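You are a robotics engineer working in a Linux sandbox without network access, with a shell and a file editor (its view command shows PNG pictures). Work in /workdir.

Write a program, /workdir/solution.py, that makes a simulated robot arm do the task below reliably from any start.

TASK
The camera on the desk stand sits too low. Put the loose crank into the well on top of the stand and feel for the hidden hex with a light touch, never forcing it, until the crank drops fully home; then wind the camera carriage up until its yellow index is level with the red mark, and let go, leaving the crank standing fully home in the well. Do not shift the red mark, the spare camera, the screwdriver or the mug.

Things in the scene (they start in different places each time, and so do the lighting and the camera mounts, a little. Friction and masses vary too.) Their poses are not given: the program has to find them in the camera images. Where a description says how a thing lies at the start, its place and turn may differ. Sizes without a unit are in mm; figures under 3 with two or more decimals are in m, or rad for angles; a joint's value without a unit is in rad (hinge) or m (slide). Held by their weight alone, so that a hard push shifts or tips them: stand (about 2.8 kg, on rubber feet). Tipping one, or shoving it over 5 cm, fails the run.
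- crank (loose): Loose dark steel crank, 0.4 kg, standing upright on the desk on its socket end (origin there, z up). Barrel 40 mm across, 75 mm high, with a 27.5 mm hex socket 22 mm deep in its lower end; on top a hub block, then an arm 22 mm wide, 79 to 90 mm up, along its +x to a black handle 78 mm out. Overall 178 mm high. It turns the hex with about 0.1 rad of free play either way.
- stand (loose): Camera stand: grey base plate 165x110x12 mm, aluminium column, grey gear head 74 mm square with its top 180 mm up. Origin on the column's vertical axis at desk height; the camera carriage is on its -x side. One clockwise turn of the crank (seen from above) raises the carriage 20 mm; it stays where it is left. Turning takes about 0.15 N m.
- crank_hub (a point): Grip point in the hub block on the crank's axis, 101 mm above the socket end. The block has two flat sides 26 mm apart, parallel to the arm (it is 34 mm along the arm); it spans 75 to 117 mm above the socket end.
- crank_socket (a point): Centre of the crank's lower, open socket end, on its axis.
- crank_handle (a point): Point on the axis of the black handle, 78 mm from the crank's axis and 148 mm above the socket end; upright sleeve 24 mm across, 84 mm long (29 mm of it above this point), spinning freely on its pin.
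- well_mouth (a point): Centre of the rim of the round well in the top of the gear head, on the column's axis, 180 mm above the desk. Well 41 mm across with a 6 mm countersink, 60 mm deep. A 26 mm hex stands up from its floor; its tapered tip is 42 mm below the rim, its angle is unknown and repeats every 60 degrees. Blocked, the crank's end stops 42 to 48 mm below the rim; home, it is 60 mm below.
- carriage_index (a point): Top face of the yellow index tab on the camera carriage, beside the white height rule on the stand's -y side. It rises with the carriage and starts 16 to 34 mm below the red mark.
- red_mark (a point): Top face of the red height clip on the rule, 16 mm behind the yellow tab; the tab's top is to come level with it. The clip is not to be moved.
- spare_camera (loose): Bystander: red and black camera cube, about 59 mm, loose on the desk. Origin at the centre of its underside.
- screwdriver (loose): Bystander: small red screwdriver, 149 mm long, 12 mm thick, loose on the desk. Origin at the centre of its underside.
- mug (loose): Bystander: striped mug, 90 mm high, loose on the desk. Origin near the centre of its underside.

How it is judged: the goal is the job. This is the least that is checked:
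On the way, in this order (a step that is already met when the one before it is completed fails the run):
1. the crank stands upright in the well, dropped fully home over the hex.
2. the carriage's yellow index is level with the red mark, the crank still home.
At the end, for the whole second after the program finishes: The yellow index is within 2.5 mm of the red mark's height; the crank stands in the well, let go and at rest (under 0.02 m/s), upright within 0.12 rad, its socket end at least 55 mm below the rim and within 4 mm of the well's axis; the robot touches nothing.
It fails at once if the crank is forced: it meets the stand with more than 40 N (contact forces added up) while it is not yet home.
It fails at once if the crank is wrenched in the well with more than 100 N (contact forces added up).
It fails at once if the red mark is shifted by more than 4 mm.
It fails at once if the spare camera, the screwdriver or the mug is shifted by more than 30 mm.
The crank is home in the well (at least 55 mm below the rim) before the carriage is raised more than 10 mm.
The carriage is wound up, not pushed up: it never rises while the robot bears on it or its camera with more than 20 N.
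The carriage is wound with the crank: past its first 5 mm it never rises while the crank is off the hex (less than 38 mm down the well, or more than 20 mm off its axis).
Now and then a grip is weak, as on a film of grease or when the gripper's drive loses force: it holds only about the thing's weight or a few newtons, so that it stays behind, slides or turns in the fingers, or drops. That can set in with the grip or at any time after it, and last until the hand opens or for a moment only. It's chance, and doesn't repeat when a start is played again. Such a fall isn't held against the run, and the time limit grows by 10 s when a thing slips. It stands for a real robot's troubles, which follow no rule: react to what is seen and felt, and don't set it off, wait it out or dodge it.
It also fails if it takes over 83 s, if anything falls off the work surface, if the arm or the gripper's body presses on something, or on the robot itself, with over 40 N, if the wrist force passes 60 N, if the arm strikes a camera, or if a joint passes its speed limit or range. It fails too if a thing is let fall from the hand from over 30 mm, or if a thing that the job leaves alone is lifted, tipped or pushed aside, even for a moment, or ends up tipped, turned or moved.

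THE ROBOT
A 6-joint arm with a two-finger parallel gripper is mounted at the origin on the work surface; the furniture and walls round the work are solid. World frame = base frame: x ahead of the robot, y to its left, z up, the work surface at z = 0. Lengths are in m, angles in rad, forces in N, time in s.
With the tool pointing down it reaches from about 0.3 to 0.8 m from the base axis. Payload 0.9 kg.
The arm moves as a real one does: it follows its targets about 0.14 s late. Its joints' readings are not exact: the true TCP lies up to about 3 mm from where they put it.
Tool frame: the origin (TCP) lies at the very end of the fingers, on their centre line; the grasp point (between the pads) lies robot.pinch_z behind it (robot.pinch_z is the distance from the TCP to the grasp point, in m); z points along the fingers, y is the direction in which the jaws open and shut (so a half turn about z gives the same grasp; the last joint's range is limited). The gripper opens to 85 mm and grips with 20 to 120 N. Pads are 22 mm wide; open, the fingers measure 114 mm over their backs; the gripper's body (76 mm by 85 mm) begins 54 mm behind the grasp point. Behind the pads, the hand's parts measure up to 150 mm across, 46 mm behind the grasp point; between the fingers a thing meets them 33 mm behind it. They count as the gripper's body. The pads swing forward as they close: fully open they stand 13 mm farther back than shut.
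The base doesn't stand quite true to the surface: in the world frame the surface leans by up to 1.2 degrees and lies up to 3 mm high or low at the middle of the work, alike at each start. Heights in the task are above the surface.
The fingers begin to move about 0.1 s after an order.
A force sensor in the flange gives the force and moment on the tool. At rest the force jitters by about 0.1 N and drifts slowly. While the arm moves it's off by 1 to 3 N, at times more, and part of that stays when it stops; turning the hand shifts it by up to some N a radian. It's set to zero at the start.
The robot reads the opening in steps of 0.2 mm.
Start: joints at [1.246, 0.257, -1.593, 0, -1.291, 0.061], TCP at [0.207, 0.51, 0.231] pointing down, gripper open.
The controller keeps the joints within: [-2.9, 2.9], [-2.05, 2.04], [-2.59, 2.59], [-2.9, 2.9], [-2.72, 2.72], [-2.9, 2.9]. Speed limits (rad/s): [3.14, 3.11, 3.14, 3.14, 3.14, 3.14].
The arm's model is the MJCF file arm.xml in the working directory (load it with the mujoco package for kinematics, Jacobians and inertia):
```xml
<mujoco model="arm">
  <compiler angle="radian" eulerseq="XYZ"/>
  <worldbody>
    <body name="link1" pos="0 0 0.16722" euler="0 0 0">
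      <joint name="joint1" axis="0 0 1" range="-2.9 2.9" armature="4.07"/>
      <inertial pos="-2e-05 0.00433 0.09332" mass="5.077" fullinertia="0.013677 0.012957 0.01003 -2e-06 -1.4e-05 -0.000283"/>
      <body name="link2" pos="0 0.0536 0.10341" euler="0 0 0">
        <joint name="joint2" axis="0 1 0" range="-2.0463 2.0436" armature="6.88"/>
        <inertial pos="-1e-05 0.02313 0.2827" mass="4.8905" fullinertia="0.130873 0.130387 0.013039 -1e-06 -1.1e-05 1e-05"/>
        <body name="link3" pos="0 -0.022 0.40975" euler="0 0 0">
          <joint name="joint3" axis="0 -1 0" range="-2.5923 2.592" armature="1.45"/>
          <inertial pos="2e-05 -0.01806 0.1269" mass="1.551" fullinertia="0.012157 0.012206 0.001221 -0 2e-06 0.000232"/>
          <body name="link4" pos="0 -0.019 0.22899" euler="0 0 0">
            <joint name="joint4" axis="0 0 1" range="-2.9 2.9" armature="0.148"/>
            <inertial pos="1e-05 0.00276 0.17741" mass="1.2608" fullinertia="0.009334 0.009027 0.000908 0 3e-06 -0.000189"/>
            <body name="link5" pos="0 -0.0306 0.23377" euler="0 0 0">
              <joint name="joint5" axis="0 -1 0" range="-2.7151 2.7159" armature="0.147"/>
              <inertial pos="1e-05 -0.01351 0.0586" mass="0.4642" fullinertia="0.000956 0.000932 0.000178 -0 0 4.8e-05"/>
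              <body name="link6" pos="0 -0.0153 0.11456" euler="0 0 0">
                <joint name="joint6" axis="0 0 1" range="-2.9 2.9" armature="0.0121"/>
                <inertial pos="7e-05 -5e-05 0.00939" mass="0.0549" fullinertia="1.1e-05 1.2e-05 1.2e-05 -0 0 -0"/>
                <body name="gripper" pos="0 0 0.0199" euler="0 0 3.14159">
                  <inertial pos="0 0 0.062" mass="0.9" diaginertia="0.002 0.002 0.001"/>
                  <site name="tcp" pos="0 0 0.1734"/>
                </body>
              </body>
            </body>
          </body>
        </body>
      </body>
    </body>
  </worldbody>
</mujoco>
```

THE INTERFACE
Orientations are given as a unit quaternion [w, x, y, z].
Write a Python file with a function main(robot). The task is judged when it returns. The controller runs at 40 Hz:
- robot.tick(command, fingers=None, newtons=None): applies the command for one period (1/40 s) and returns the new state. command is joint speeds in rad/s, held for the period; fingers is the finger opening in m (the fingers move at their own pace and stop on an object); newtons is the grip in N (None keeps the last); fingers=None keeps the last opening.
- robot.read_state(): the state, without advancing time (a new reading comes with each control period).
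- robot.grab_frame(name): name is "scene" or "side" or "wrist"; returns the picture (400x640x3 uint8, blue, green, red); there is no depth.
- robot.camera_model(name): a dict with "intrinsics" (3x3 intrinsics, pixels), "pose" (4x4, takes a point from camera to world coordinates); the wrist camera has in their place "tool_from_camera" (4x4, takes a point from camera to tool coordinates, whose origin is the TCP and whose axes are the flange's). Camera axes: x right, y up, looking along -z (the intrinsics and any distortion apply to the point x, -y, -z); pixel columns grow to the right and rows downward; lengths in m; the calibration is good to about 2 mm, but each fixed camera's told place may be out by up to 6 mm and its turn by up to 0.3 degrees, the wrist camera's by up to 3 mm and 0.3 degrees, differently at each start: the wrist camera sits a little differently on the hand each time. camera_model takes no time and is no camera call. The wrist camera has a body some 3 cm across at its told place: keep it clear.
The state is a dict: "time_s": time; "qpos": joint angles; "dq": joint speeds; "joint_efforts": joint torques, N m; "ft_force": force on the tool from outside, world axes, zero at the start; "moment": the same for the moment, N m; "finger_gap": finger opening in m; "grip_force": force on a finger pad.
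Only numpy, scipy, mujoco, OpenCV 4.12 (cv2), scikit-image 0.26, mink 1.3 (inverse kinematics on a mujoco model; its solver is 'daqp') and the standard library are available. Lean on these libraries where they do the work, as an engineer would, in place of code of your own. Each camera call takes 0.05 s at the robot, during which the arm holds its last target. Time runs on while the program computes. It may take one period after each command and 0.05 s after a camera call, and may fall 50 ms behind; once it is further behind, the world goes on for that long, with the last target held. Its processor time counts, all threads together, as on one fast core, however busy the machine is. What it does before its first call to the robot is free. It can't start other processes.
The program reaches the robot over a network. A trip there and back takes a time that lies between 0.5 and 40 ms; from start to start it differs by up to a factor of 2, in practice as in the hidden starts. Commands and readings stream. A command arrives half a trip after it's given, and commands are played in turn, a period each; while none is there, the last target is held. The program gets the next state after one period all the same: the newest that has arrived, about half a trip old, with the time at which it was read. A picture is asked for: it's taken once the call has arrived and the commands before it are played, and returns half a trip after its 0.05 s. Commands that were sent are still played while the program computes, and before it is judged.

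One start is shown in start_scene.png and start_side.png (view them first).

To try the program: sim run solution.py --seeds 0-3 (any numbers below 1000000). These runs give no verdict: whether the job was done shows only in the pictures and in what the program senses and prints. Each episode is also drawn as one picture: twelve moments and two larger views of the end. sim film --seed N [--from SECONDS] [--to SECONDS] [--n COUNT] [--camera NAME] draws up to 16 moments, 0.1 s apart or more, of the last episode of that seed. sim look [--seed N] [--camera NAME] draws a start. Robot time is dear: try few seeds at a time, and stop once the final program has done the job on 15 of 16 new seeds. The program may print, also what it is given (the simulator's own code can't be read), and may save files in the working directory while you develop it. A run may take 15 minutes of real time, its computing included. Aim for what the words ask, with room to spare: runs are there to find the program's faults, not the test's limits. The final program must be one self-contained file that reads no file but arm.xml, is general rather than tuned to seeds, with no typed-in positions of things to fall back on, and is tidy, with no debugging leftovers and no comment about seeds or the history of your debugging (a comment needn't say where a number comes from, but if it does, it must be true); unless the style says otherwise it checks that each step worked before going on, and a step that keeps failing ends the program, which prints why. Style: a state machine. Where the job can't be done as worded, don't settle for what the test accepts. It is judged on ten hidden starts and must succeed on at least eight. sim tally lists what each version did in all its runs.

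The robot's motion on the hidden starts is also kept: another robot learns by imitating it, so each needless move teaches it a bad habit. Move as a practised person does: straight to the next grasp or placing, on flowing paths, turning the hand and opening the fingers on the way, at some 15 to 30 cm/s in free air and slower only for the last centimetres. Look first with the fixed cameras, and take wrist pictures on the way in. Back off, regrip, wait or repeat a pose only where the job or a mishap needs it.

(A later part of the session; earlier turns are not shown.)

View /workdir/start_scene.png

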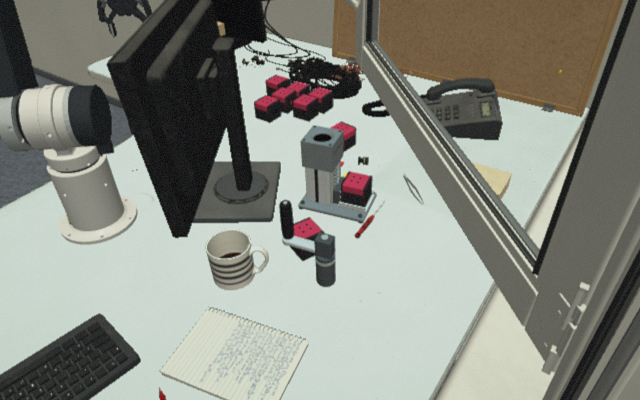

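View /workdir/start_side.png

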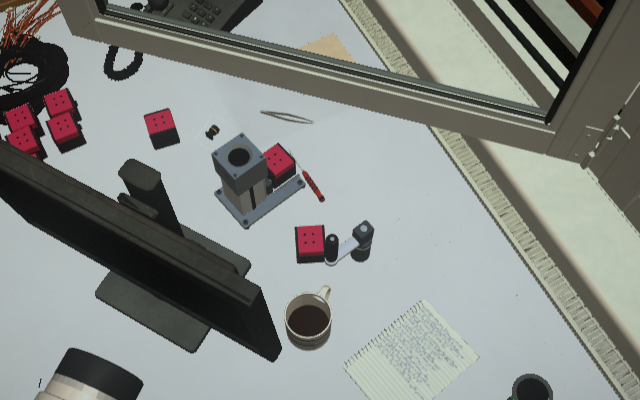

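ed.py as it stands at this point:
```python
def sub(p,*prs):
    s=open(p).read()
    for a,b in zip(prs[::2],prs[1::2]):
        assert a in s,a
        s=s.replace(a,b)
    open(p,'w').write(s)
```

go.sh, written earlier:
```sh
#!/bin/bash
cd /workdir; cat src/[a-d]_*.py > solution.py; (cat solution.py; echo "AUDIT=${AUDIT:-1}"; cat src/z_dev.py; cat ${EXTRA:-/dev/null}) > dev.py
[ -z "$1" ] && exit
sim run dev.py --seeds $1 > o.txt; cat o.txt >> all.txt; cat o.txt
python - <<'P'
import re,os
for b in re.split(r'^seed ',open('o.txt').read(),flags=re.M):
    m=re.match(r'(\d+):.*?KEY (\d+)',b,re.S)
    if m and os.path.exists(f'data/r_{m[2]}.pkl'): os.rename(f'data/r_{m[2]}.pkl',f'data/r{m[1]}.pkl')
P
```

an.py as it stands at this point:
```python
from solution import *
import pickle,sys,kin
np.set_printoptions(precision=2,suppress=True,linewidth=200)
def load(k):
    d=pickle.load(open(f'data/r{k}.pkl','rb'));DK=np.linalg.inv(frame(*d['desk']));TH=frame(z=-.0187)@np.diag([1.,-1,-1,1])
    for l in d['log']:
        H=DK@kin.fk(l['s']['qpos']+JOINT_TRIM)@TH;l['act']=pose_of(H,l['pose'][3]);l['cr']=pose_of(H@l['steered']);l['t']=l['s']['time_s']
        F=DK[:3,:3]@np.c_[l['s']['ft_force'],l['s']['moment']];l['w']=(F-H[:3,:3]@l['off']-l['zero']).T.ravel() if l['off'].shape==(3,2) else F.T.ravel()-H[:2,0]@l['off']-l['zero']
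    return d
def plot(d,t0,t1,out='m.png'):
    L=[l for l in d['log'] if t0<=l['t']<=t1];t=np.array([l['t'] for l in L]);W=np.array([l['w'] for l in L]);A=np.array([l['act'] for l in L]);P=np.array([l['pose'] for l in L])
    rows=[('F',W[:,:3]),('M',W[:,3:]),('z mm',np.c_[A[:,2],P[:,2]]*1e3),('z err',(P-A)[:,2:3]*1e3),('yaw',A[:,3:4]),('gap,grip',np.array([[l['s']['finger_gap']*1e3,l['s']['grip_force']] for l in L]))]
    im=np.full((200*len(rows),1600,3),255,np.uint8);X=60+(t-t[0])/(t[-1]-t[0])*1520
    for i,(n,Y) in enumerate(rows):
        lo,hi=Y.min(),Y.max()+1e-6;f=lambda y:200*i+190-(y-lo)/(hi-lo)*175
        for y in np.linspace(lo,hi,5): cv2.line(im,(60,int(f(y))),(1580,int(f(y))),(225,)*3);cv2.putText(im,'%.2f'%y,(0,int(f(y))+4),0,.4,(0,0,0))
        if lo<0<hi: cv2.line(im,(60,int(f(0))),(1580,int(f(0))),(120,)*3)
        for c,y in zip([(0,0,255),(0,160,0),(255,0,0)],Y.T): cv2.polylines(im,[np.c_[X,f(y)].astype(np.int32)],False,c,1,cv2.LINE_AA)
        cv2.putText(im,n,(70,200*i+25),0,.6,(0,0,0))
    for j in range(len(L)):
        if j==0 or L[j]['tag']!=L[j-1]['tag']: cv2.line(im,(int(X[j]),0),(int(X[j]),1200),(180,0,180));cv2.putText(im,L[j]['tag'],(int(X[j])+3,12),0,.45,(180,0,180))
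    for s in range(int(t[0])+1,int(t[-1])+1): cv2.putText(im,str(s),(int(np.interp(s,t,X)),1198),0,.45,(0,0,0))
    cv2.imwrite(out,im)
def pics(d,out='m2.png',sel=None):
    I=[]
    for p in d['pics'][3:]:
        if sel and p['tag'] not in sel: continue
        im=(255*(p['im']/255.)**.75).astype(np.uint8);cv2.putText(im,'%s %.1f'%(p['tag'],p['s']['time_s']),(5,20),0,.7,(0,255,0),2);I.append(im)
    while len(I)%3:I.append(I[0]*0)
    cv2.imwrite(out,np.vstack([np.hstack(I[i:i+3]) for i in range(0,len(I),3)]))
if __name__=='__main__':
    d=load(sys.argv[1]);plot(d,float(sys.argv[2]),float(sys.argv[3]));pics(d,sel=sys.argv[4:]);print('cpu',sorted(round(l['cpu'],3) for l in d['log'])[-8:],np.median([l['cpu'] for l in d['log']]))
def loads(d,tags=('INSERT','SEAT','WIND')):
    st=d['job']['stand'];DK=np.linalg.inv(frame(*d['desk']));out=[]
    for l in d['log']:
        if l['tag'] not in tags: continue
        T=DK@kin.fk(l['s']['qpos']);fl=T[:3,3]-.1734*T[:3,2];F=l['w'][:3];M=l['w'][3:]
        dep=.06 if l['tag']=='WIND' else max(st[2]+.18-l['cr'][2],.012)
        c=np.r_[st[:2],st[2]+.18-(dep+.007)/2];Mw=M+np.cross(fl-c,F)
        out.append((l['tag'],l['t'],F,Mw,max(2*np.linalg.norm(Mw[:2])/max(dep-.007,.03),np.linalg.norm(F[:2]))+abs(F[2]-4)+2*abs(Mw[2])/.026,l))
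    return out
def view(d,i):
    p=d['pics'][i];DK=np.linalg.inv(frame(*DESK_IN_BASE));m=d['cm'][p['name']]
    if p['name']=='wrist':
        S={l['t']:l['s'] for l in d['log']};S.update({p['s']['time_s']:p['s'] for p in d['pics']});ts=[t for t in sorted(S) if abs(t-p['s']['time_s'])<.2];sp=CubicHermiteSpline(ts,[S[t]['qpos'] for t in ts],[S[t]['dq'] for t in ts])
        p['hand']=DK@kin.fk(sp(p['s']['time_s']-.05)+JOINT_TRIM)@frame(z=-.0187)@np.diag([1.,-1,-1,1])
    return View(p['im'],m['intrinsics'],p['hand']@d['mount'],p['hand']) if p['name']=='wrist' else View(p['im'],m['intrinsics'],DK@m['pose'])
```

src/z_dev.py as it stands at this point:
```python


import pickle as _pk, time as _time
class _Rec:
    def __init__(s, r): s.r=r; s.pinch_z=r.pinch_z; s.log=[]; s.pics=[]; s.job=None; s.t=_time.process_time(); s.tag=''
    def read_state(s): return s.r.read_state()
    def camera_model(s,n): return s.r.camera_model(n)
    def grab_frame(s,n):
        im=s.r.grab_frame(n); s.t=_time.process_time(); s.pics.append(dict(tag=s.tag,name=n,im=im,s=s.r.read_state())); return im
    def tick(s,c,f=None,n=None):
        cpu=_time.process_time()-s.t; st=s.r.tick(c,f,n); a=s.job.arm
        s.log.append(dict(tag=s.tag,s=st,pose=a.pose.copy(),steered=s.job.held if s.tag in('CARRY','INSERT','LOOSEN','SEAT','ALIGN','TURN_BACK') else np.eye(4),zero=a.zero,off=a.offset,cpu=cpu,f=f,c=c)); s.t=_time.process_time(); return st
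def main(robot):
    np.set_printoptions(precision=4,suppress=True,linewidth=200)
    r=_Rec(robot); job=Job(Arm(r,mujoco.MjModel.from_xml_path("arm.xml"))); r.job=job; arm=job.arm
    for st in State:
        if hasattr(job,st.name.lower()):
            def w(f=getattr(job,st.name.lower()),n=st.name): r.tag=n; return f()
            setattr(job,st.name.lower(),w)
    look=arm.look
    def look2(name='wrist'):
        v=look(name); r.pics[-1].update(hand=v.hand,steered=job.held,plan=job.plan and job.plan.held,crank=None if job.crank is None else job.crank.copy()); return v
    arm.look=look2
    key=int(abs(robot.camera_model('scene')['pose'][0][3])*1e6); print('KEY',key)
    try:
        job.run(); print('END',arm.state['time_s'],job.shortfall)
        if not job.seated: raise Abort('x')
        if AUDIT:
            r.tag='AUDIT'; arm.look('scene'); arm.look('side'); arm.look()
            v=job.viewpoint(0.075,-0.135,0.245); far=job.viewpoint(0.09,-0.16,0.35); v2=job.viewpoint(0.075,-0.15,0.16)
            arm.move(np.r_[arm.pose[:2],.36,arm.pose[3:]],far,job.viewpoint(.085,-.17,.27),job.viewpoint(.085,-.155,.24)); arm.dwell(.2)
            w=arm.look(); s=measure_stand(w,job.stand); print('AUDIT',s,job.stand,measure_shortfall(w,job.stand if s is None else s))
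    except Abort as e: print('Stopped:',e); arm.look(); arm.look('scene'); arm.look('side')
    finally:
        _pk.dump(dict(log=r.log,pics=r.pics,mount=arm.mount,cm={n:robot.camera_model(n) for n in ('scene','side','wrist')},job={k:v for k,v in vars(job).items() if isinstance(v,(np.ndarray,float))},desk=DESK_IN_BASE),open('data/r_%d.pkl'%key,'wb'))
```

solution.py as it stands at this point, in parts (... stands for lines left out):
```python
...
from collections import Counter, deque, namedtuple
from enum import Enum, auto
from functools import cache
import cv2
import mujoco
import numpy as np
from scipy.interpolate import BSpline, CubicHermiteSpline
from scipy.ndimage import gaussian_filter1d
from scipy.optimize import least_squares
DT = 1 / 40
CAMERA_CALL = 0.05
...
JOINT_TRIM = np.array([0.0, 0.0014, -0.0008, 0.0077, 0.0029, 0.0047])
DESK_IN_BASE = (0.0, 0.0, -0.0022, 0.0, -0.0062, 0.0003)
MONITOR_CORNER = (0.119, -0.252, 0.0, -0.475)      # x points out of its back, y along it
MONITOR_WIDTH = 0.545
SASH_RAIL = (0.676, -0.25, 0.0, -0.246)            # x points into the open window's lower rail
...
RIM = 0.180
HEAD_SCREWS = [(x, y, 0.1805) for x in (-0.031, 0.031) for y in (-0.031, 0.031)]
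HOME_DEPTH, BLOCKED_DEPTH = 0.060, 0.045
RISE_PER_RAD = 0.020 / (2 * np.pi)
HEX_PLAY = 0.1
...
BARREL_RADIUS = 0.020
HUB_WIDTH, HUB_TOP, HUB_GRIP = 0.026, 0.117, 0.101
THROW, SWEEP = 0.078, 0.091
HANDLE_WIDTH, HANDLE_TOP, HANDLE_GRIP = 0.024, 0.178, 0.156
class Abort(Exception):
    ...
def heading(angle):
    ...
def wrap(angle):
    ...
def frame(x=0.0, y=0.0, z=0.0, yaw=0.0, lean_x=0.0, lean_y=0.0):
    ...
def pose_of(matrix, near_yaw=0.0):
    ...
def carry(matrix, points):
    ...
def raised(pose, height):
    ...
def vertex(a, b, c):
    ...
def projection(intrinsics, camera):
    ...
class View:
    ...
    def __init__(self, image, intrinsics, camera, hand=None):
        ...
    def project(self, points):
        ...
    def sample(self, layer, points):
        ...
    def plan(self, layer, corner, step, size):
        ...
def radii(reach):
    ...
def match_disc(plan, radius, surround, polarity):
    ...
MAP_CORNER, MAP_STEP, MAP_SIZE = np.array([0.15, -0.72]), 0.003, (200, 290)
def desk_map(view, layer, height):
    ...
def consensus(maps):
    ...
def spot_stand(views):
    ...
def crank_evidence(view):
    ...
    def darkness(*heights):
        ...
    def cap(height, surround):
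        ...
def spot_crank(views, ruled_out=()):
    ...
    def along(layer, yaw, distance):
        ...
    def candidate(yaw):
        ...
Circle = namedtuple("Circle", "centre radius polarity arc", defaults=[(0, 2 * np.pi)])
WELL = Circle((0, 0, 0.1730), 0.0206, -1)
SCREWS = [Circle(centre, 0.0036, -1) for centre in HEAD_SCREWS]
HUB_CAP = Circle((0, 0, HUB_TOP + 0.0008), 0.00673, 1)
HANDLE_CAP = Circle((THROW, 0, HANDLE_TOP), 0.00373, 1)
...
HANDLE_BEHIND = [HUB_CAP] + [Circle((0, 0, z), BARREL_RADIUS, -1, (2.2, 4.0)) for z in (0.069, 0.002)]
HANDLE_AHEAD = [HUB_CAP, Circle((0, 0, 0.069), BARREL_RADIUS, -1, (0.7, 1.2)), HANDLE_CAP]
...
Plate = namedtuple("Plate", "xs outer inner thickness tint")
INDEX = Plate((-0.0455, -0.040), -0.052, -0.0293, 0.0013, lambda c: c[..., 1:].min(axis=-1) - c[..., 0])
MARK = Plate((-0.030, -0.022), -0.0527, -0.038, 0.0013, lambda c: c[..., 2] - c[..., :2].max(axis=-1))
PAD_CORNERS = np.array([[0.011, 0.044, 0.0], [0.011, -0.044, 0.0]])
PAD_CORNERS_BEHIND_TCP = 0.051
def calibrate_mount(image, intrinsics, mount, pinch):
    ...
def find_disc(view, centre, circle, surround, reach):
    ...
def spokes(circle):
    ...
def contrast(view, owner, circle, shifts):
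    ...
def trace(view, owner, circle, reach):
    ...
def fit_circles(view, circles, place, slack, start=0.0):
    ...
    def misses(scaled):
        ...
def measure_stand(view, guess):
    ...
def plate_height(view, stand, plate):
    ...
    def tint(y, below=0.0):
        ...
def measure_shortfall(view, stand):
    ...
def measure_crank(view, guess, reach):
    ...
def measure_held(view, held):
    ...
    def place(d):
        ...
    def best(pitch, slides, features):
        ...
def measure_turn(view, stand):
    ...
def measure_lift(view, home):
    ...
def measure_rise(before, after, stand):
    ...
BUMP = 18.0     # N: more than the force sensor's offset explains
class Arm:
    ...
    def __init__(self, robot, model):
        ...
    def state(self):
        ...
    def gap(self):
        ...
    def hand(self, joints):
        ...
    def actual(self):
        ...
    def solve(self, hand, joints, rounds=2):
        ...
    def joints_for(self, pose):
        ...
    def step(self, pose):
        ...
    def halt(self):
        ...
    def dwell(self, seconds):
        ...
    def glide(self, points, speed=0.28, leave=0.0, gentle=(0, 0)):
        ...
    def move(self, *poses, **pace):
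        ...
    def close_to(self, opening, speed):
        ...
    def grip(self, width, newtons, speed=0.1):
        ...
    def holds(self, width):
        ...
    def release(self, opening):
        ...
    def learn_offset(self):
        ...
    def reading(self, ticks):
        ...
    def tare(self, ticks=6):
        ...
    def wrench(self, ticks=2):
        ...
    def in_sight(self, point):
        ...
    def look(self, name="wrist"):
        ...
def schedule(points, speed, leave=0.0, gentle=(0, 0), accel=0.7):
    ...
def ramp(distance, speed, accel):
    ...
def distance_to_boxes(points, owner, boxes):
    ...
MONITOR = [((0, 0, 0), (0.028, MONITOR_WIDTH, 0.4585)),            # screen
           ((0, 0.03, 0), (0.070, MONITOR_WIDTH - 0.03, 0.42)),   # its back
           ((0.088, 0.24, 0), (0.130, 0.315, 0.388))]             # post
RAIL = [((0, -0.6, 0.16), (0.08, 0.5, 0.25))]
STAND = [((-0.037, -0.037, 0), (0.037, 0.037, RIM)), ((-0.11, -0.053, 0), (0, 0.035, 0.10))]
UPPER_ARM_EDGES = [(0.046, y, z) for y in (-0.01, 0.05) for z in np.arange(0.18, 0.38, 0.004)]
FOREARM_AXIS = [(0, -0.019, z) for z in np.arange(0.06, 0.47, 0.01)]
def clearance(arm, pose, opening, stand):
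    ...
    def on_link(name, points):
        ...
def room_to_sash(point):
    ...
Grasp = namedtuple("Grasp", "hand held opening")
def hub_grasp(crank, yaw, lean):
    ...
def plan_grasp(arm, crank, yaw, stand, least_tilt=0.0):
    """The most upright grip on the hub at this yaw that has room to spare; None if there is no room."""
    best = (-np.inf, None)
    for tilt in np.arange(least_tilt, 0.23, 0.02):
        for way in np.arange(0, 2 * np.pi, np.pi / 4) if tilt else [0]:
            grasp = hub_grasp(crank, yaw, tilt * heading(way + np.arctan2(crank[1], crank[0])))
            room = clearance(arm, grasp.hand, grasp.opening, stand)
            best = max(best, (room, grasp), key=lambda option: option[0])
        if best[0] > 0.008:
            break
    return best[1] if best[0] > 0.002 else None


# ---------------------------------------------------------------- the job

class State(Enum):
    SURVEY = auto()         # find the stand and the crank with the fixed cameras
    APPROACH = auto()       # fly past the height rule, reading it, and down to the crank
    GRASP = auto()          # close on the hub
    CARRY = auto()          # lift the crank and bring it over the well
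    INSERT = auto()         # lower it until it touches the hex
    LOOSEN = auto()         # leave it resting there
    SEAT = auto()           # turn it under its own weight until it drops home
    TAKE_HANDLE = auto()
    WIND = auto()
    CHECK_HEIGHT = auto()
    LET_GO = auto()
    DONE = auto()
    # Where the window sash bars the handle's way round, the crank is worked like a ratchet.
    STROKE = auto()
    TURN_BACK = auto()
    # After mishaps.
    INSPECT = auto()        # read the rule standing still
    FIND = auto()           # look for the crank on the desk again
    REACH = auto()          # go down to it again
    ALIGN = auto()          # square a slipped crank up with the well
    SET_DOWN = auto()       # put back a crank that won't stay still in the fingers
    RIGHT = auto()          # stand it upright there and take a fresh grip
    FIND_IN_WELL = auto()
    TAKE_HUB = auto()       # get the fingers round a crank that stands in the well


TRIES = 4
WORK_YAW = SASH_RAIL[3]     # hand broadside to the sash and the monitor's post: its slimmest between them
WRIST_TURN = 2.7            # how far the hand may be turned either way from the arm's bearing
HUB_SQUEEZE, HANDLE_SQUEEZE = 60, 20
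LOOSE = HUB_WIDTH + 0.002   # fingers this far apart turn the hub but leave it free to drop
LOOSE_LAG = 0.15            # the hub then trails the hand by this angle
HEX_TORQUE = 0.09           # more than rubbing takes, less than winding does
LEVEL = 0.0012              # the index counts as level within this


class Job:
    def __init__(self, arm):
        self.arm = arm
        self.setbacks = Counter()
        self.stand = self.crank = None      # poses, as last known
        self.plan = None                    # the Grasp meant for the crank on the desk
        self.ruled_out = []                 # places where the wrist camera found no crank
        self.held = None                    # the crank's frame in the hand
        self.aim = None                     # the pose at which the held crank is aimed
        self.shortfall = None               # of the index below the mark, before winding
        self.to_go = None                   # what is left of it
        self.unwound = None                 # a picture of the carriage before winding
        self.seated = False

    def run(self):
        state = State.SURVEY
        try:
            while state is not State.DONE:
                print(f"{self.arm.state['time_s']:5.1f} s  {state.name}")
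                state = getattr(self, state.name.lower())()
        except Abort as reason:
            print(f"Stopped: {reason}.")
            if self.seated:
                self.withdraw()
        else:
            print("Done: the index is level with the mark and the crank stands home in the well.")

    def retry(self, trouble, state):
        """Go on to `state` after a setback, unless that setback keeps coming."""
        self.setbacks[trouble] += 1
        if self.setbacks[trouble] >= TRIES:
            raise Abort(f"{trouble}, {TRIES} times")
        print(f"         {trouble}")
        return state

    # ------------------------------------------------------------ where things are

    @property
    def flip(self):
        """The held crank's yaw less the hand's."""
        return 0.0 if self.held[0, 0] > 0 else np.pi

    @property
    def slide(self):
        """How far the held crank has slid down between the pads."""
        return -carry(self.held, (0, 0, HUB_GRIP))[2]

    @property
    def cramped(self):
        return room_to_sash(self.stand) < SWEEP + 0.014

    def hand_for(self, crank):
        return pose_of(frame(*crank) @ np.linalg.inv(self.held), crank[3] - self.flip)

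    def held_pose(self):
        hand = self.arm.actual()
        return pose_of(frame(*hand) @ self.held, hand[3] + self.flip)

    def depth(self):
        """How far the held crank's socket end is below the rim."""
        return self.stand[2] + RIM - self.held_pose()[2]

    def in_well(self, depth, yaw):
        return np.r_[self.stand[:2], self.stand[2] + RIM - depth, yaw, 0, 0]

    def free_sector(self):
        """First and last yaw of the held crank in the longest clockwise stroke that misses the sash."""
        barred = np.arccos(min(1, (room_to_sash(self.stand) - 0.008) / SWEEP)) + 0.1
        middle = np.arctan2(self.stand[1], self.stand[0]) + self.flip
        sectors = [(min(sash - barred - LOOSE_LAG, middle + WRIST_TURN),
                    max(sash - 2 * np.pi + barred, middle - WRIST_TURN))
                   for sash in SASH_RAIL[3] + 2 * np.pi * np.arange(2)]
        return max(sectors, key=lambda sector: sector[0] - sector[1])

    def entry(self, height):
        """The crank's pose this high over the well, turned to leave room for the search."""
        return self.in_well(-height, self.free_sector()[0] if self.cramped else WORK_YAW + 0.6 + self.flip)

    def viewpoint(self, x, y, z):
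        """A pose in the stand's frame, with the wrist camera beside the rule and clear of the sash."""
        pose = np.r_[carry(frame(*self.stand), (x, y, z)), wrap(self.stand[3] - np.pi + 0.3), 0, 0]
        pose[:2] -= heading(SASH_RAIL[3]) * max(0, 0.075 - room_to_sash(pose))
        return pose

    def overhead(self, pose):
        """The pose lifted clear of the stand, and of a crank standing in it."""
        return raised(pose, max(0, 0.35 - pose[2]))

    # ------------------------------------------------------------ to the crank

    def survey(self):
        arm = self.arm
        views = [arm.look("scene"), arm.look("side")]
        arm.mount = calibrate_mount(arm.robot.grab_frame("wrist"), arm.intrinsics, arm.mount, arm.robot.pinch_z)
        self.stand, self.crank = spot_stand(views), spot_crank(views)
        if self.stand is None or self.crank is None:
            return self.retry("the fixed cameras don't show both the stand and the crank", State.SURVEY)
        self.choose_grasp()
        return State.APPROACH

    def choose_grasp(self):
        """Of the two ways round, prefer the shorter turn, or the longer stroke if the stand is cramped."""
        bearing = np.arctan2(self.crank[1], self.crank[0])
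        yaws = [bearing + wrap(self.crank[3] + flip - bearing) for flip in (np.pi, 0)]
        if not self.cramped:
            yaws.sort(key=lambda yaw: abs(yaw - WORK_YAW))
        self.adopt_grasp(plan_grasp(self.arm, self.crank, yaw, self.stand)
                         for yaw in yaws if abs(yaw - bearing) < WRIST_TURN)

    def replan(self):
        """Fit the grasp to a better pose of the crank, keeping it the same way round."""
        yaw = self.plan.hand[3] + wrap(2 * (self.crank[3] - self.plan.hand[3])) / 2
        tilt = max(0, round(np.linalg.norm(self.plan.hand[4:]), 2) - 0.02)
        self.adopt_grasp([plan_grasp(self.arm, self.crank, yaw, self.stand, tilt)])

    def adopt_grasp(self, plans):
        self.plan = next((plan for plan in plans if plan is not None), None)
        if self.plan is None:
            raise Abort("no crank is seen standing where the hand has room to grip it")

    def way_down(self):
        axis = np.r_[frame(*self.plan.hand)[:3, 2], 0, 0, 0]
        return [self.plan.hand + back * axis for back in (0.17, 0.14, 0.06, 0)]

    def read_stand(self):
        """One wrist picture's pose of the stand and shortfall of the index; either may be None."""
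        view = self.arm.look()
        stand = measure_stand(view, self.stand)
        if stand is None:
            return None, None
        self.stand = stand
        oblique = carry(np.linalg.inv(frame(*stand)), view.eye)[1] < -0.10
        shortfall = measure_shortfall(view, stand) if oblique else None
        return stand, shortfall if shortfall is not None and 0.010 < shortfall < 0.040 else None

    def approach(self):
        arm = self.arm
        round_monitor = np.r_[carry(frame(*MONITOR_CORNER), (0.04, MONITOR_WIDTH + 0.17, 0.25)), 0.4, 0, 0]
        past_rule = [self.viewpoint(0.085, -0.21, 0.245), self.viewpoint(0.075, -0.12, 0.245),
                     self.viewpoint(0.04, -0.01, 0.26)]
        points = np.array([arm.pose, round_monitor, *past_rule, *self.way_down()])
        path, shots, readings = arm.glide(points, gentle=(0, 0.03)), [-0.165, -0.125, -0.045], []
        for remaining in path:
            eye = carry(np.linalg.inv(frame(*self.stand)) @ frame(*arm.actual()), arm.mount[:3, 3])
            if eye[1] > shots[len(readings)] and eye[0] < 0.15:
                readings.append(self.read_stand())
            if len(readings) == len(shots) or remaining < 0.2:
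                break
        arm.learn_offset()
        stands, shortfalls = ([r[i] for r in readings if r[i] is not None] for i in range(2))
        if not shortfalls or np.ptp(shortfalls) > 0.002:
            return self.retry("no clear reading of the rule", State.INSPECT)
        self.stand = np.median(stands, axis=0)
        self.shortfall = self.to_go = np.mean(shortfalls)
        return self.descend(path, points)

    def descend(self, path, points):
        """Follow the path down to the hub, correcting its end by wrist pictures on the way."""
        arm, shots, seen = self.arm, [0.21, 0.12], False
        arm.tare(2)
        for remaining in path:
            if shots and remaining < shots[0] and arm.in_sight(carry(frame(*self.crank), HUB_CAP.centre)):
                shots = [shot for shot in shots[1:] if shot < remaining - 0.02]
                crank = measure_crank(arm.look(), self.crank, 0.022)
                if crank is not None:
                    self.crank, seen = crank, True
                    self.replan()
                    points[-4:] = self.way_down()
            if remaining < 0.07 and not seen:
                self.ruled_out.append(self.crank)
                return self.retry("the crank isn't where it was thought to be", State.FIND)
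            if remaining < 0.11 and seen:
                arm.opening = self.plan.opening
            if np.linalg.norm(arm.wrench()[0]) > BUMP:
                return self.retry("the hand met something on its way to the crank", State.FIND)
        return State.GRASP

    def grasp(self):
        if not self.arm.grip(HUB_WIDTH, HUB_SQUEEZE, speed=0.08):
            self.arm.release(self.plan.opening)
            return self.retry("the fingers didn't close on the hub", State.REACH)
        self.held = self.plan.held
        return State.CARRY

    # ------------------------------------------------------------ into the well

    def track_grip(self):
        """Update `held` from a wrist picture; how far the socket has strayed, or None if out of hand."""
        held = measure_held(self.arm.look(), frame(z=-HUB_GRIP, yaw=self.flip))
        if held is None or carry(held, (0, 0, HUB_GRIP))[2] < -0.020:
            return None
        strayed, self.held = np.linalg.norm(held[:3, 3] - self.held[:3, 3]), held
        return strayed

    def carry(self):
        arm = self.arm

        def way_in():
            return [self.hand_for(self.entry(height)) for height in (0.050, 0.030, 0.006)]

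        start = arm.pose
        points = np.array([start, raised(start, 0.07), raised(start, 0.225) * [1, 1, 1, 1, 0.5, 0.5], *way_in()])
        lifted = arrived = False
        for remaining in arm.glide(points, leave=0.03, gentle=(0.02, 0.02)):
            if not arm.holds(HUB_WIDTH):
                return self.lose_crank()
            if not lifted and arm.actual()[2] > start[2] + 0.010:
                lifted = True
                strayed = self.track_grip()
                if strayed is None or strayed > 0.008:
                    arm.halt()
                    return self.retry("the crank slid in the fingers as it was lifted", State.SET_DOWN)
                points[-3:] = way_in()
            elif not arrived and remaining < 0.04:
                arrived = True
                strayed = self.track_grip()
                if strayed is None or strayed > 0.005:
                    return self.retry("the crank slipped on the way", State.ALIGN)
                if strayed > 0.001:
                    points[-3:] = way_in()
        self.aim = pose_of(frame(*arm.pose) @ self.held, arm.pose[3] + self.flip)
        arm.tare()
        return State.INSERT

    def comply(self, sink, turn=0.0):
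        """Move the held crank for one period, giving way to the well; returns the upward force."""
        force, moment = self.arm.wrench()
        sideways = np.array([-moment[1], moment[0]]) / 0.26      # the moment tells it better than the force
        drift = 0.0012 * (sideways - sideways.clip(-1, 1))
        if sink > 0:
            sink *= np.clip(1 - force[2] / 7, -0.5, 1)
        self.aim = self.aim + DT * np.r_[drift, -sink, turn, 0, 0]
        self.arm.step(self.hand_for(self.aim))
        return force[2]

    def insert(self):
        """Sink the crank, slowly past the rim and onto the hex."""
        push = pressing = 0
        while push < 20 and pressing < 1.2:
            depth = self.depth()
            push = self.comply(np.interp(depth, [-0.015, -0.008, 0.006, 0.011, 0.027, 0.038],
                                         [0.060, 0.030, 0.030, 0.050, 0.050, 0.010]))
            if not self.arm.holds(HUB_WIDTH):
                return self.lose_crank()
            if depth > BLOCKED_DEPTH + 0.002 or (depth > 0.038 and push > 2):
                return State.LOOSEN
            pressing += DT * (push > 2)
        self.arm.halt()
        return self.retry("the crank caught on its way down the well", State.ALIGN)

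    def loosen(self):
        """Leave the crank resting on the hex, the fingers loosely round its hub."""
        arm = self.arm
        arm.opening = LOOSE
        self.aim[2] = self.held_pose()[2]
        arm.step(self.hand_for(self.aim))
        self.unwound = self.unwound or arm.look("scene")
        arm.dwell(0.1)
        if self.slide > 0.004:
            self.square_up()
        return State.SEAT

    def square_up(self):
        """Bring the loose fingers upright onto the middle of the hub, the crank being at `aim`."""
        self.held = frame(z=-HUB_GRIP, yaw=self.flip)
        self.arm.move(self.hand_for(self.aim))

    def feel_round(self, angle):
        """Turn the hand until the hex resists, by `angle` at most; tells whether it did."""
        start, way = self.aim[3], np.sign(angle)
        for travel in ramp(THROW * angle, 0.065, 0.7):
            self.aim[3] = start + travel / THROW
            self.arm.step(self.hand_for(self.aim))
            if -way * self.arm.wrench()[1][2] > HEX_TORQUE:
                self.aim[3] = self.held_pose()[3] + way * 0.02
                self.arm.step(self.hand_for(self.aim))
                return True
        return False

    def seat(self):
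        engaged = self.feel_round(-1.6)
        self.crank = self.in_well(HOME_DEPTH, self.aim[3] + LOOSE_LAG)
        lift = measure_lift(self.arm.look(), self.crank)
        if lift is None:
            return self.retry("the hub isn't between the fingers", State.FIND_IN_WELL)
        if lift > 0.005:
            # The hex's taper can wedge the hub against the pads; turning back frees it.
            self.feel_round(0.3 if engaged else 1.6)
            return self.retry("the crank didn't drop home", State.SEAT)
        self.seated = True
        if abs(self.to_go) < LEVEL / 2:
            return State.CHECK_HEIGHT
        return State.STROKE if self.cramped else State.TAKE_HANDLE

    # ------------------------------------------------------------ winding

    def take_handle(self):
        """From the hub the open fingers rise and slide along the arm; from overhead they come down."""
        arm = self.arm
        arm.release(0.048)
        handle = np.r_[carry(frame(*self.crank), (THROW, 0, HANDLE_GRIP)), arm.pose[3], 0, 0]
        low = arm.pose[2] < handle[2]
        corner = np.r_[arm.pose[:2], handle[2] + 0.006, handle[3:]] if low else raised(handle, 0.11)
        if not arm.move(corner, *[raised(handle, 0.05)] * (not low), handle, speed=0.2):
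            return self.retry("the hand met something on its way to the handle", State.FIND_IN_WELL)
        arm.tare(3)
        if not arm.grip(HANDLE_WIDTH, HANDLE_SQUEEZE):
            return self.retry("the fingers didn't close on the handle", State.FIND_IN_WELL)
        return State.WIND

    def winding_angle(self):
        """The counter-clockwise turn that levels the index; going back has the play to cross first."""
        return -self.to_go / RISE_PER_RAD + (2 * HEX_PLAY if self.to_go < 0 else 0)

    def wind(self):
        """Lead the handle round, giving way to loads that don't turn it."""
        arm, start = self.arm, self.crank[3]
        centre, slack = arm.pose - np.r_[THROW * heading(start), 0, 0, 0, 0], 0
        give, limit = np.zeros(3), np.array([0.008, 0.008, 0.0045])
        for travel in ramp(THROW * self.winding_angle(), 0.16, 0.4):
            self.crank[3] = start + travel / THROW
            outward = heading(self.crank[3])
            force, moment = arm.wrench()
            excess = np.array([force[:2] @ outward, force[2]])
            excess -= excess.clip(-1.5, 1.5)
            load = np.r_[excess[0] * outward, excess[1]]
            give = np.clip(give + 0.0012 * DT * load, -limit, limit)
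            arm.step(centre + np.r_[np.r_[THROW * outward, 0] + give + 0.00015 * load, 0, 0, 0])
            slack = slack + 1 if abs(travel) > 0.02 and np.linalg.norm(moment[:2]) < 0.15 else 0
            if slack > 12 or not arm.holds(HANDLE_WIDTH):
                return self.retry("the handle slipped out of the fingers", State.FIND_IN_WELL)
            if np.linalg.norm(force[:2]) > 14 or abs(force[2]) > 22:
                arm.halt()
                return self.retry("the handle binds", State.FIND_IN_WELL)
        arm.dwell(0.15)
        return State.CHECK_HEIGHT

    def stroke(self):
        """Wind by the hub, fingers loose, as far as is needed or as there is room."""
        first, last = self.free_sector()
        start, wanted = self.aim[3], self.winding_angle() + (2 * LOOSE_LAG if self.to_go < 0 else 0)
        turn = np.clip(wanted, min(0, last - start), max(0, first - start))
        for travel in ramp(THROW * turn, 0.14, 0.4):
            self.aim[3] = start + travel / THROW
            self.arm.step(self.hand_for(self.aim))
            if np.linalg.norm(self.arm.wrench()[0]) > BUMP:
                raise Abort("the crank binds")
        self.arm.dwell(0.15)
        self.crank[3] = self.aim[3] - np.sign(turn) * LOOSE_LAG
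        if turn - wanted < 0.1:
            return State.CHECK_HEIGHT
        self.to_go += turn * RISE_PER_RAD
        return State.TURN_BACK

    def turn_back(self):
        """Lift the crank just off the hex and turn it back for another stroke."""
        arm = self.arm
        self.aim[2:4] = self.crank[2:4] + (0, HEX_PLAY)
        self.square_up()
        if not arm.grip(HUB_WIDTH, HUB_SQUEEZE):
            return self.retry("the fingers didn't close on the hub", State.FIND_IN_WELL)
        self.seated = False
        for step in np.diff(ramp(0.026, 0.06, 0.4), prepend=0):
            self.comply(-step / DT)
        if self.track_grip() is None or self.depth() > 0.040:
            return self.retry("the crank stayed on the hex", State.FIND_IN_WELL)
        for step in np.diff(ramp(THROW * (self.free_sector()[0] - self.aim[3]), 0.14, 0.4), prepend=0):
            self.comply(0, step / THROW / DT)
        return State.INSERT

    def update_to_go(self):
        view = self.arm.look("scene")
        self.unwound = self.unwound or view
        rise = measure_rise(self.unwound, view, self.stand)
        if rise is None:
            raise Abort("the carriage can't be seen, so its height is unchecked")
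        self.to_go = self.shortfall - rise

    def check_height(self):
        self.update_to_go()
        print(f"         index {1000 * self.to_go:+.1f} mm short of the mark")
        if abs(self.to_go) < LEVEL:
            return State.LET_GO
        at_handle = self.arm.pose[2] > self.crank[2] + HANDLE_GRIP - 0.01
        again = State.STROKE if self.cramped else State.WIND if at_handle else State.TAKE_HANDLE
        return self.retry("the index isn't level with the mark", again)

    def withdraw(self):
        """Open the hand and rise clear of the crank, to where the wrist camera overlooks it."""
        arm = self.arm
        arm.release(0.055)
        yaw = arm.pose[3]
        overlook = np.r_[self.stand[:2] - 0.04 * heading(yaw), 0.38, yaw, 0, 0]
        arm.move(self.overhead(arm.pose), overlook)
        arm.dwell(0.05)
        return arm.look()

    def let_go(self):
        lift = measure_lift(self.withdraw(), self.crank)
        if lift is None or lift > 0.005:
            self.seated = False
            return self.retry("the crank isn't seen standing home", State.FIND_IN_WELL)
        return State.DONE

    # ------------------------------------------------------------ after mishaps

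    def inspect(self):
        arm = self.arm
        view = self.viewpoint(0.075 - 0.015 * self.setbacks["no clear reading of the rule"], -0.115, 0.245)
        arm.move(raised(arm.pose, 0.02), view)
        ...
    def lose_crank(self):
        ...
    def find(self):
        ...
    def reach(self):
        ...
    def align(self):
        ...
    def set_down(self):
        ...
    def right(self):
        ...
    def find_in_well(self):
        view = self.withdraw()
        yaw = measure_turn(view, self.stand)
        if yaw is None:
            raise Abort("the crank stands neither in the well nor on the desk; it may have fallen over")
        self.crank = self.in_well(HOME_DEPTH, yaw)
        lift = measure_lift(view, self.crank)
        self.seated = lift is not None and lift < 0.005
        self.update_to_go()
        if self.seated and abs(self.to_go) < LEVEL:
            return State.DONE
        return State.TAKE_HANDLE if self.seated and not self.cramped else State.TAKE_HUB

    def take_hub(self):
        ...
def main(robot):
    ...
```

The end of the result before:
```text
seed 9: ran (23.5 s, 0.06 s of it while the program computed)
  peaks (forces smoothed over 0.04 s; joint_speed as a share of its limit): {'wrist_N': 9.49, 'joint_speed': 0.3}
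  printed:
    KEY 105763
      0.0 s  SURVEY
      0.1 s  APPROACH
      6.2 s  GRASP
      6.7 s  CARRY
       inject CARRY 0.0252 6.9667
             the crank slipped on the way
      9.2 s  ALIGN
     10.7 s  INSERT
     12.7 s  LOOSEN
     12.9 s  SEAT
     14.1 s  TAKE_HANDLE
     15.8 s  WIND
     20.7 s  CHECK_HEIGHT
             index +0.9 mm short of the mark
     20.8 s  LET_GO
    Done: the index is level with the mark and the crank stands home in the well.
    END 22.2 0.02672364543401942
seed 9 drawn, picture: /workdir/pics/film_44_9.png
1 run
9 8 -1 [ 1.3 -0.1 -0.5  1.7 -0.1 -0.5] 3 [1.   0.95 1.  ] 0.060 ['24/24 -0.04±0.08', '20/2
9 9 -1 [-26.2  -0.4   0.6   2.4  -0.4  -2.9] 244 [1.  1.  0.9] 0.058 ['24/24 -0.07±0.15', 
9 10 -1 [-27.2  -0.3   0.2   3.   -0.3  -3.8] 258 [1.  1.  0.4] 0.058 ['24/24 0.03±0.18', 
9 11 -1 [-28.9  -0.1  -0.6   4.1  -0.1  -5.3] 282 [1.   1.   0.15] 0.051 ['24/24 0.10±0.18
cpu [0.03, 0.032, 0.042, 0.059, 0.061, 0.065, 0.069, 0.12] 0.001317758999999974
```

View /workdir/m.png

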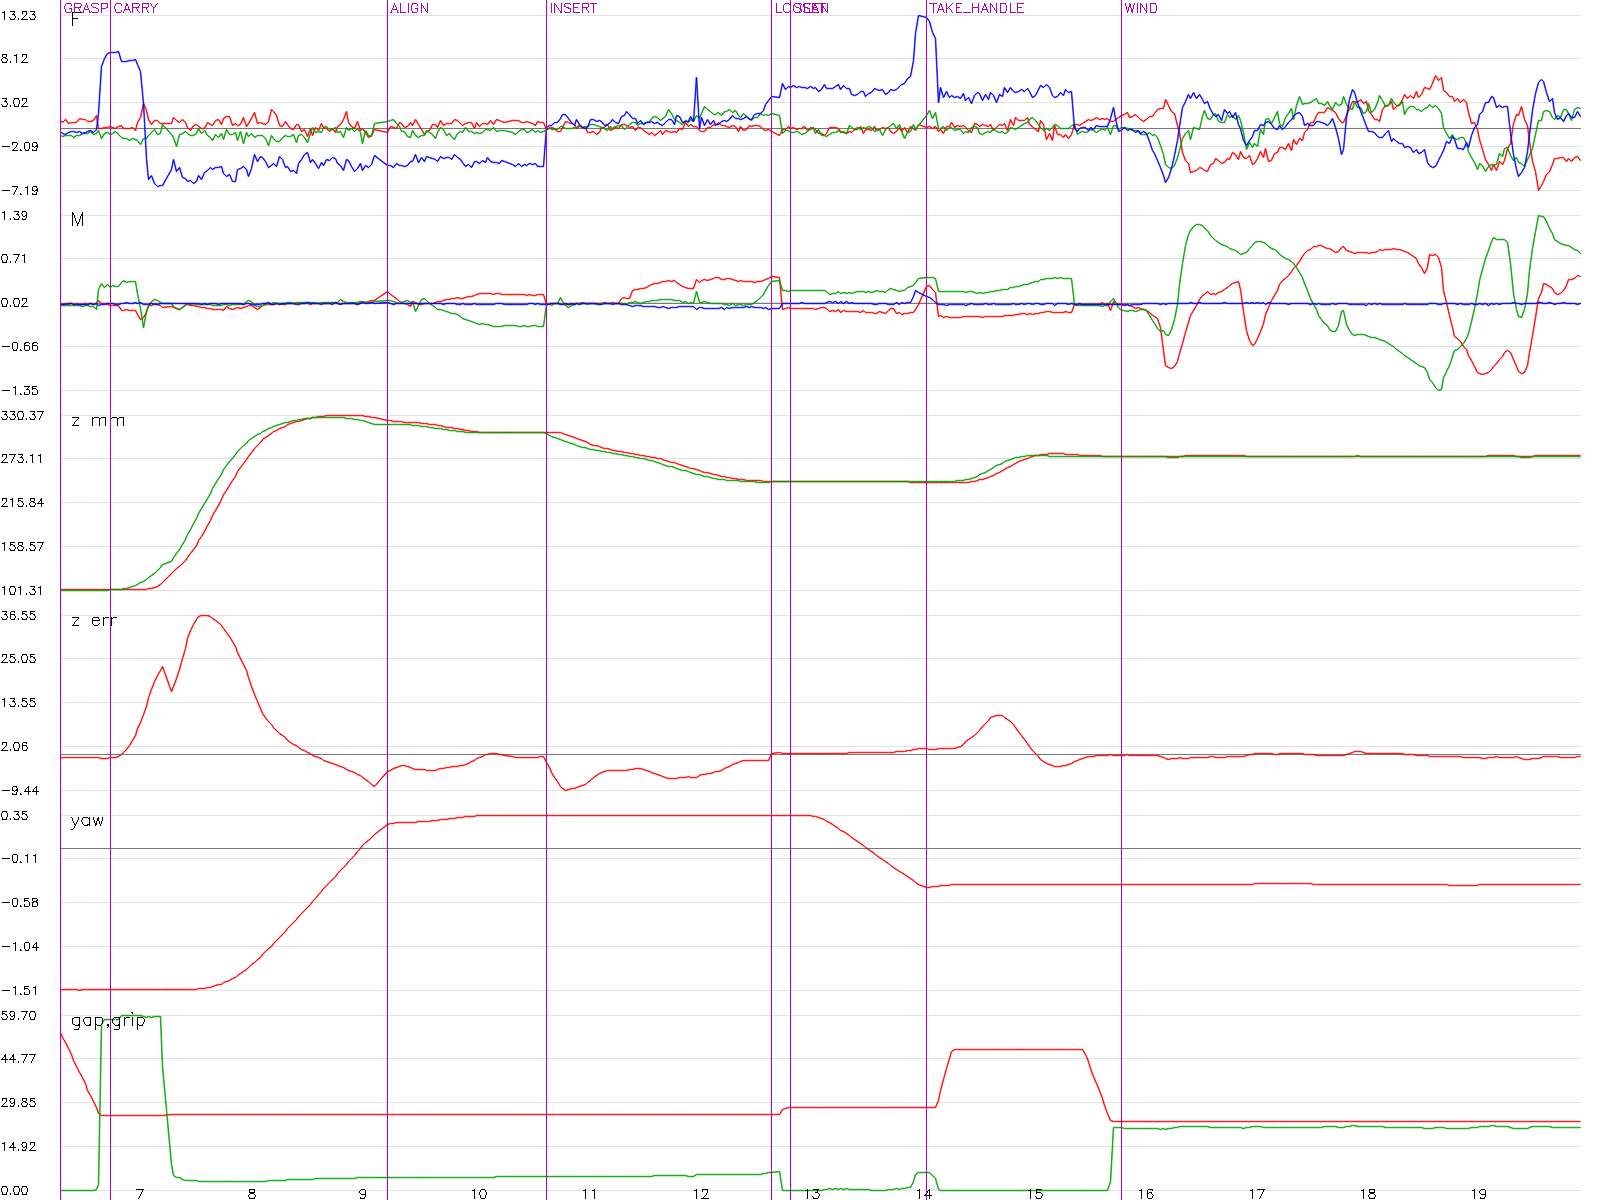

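```bash
cd /workdir && python - <<'E'
from ed import sub
import re
s=open('src/d_job.py').read()
a=s.index("    def withdraw(self):");b=s.index("    # ------------------------------------------------------------ after mishaps")
s=s[:a]+'''    def withdraw(self, *onward):
        """Open the hand and rise clear of the crank in the well."""
        self.arm.release(0.055)
        self.arm.move(self.overhead(self.arm.pose), *onward)
        self.arm.dwell(0.05)

    def let_go(self):
        """Leave the crank, drawing back only as far as the wrist camera needs to see its hub."""
        pose = self.overhead(self.arm.pose)
        forward = heading(pose[3])
        pose[:2] -= forward * max(0, (pose - self.stand)[:2] @ forward)
        self.withdraw(pose)
        lift = measure_lift(self.arm.look(), self.crank)
        if lift is None or lift > HOME:
            return self.retry("the crank isn't seen standing home", State.FIND_IN_WELL)
        return State.DONE

'''+s[b:]
open('src/d_job.py','w').write(s)
sub('src/d_job.py','''        view = self.withdraw()
''','''        self.withdraw(np.r_[self.stand[:2] - 0.06 * heading(WORK_YAW), 0.39, WORK_YAW, 0, 0])
        view = self.arm.look()
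''','lift < 0.005','lift < HOME','lift > 0.005','lift > HOME','''LEVEL = 0.0012              # the index counts as level within this
''','''LEVEL = 0.0012              # the index counts as level within this
HOME = 0.004                # and the crank as home within this
''','0.0012 * DT * load','0.001 * DT * load',
'''        """The counter-clockwise turn that levels the index; going back has the play to cross first."""
        return -self.to_go / RISE_PER_RAD + (2 * HEX_PLAY if self.to_go < 0 else 0)
''','''        """The counter-clockwise turn that takes up the play and levels the index."""
        return -self.to_go / RISE_PER_RAD + (-HEX_PLAY if self.to_go > 0 else 2 * HEX_PLAY)
''','''        low = arm.pose[2] < handle[2]
        corner = np.r_[arm.pose[:2], handle[2] + 0.006, handle[3:]] if low else raised(handle, 0.11)
        if not arm.move(corner, *[raised(handle, 0.05)] * (not low), handle, speed=0.2):
''','''        if arm.pose[2] < handle[2]:
            way = [np.r_[arm.pose[:2], handle[2] + 0.006, handle[3:]]]
        else:
            way = [raised(handle, 0.11), raised(handle, 0.05)]
        if not arm.move(*way, handle, speed=0.2):
''','''        if held is None or carry(held, (0, 0, HUB_GRIP))[2] < -0.020:
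            return None
        strayed, self.held = np.linalg.norm(held[:3, 3] - self.held[:3, 3]), held
        return strayed
''','''        if held is None:
            return None
        strayed, self.held = np.linalg.norm(held[:3, 3] - self.held[:3, 3]), held
        return strayed if self.slide < 0.020 else None
''')
for f in ('a_base','b_vision','c_arm','d_job','z_dev'):
    p=f'src/{f}.py';s=open(p).read();s=re.sub(r'(?<![\w.])carry\((?!self\):)','transform(',s);open(p,'w').write(s)
sub('an.py','import pickle,sys,kin','import pickle,sys,kin\ncarry=transform')
sub('src/z_dev.py','''job.viewpoint(.085,-.17,.27),job.viewpoint(.085,-.155,.24)); arm.dwell(.2)
            w=arm.look(); s=measure_stand(w,job.stand); print('AUDIT',s,job.stand,measure_shortfall(w,job.stand if s is None else s))''','''job.viewpoint(.085,-.175,.27),job.viewpoint(.085,-.175,.115)); arm.dwell(.2)
            w=arm.look(); print('AUDIT',job.stand,transform(np.linalg.inv(frame(*job.stand)),w.eye),measure_shortfall(w,job.stand))''')
E
(cat inj.py; cat <<'E'
FAULTS=[('GRASP',1,0.0261,1.5,999),('INSERT',38,0.0265,0,999)]
_ms=measure_shortfall;_n=[0]
def measure_shortfall(v,s):
    _n[0]+=1
    return None if _n[0]<3 else _ms(v,s)
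E
) > e1.py; EXTRA=e1.py AUDIT=1 ./go.sh 16; awk 'length>120' solution.py
```

```text
seed 16: ran (25.52 s, 0.12 s of it while the program computed)
  peaks (forces smoothed over 0.04 s; joint_speed as a share of its limit): {'wrist_N': 8.02, 'joint_speed': 0.29}
  printed:
    KEY 104467
      0.0 s  SURVEY
      0.1 s  APPROACH
             no clear reading of the rule
      3.8 s  INSPECT
      5.3 s  REACH
      8.6 s  GRASP
       inject GRASP 0.0261 8.9917
      9.2 s  CARRY
     12.1 s  INSERT
       inject INSERT 0.0265 13.0667
     13.5 s  LOOSEN
     13.7 s  SEAT
     15.1 s  TAKE_HANDLE
     16.7 s  WIND
     20.6 s  CHECK_HEIGHT
             index +0.8 mm short of the mark
     20.6 s  LET_GO
    Done: the index is level with the mark and the crank stands home in the well.
    END 21.7417 0.020180307841713097
    AUDIT [ 0.5275 -0.0852  0.0008  2.3072  0.      0.    ] [ 0.0243 -0.2101  0.2397] None
seed 16 drawn, picture: /workdir/pics/film_45_16.png
1 run
    inside, outside = (view.sample(view.grey, transform(owner, circle.centre + spokes(circle) * radius) + shifts[:, None])
```

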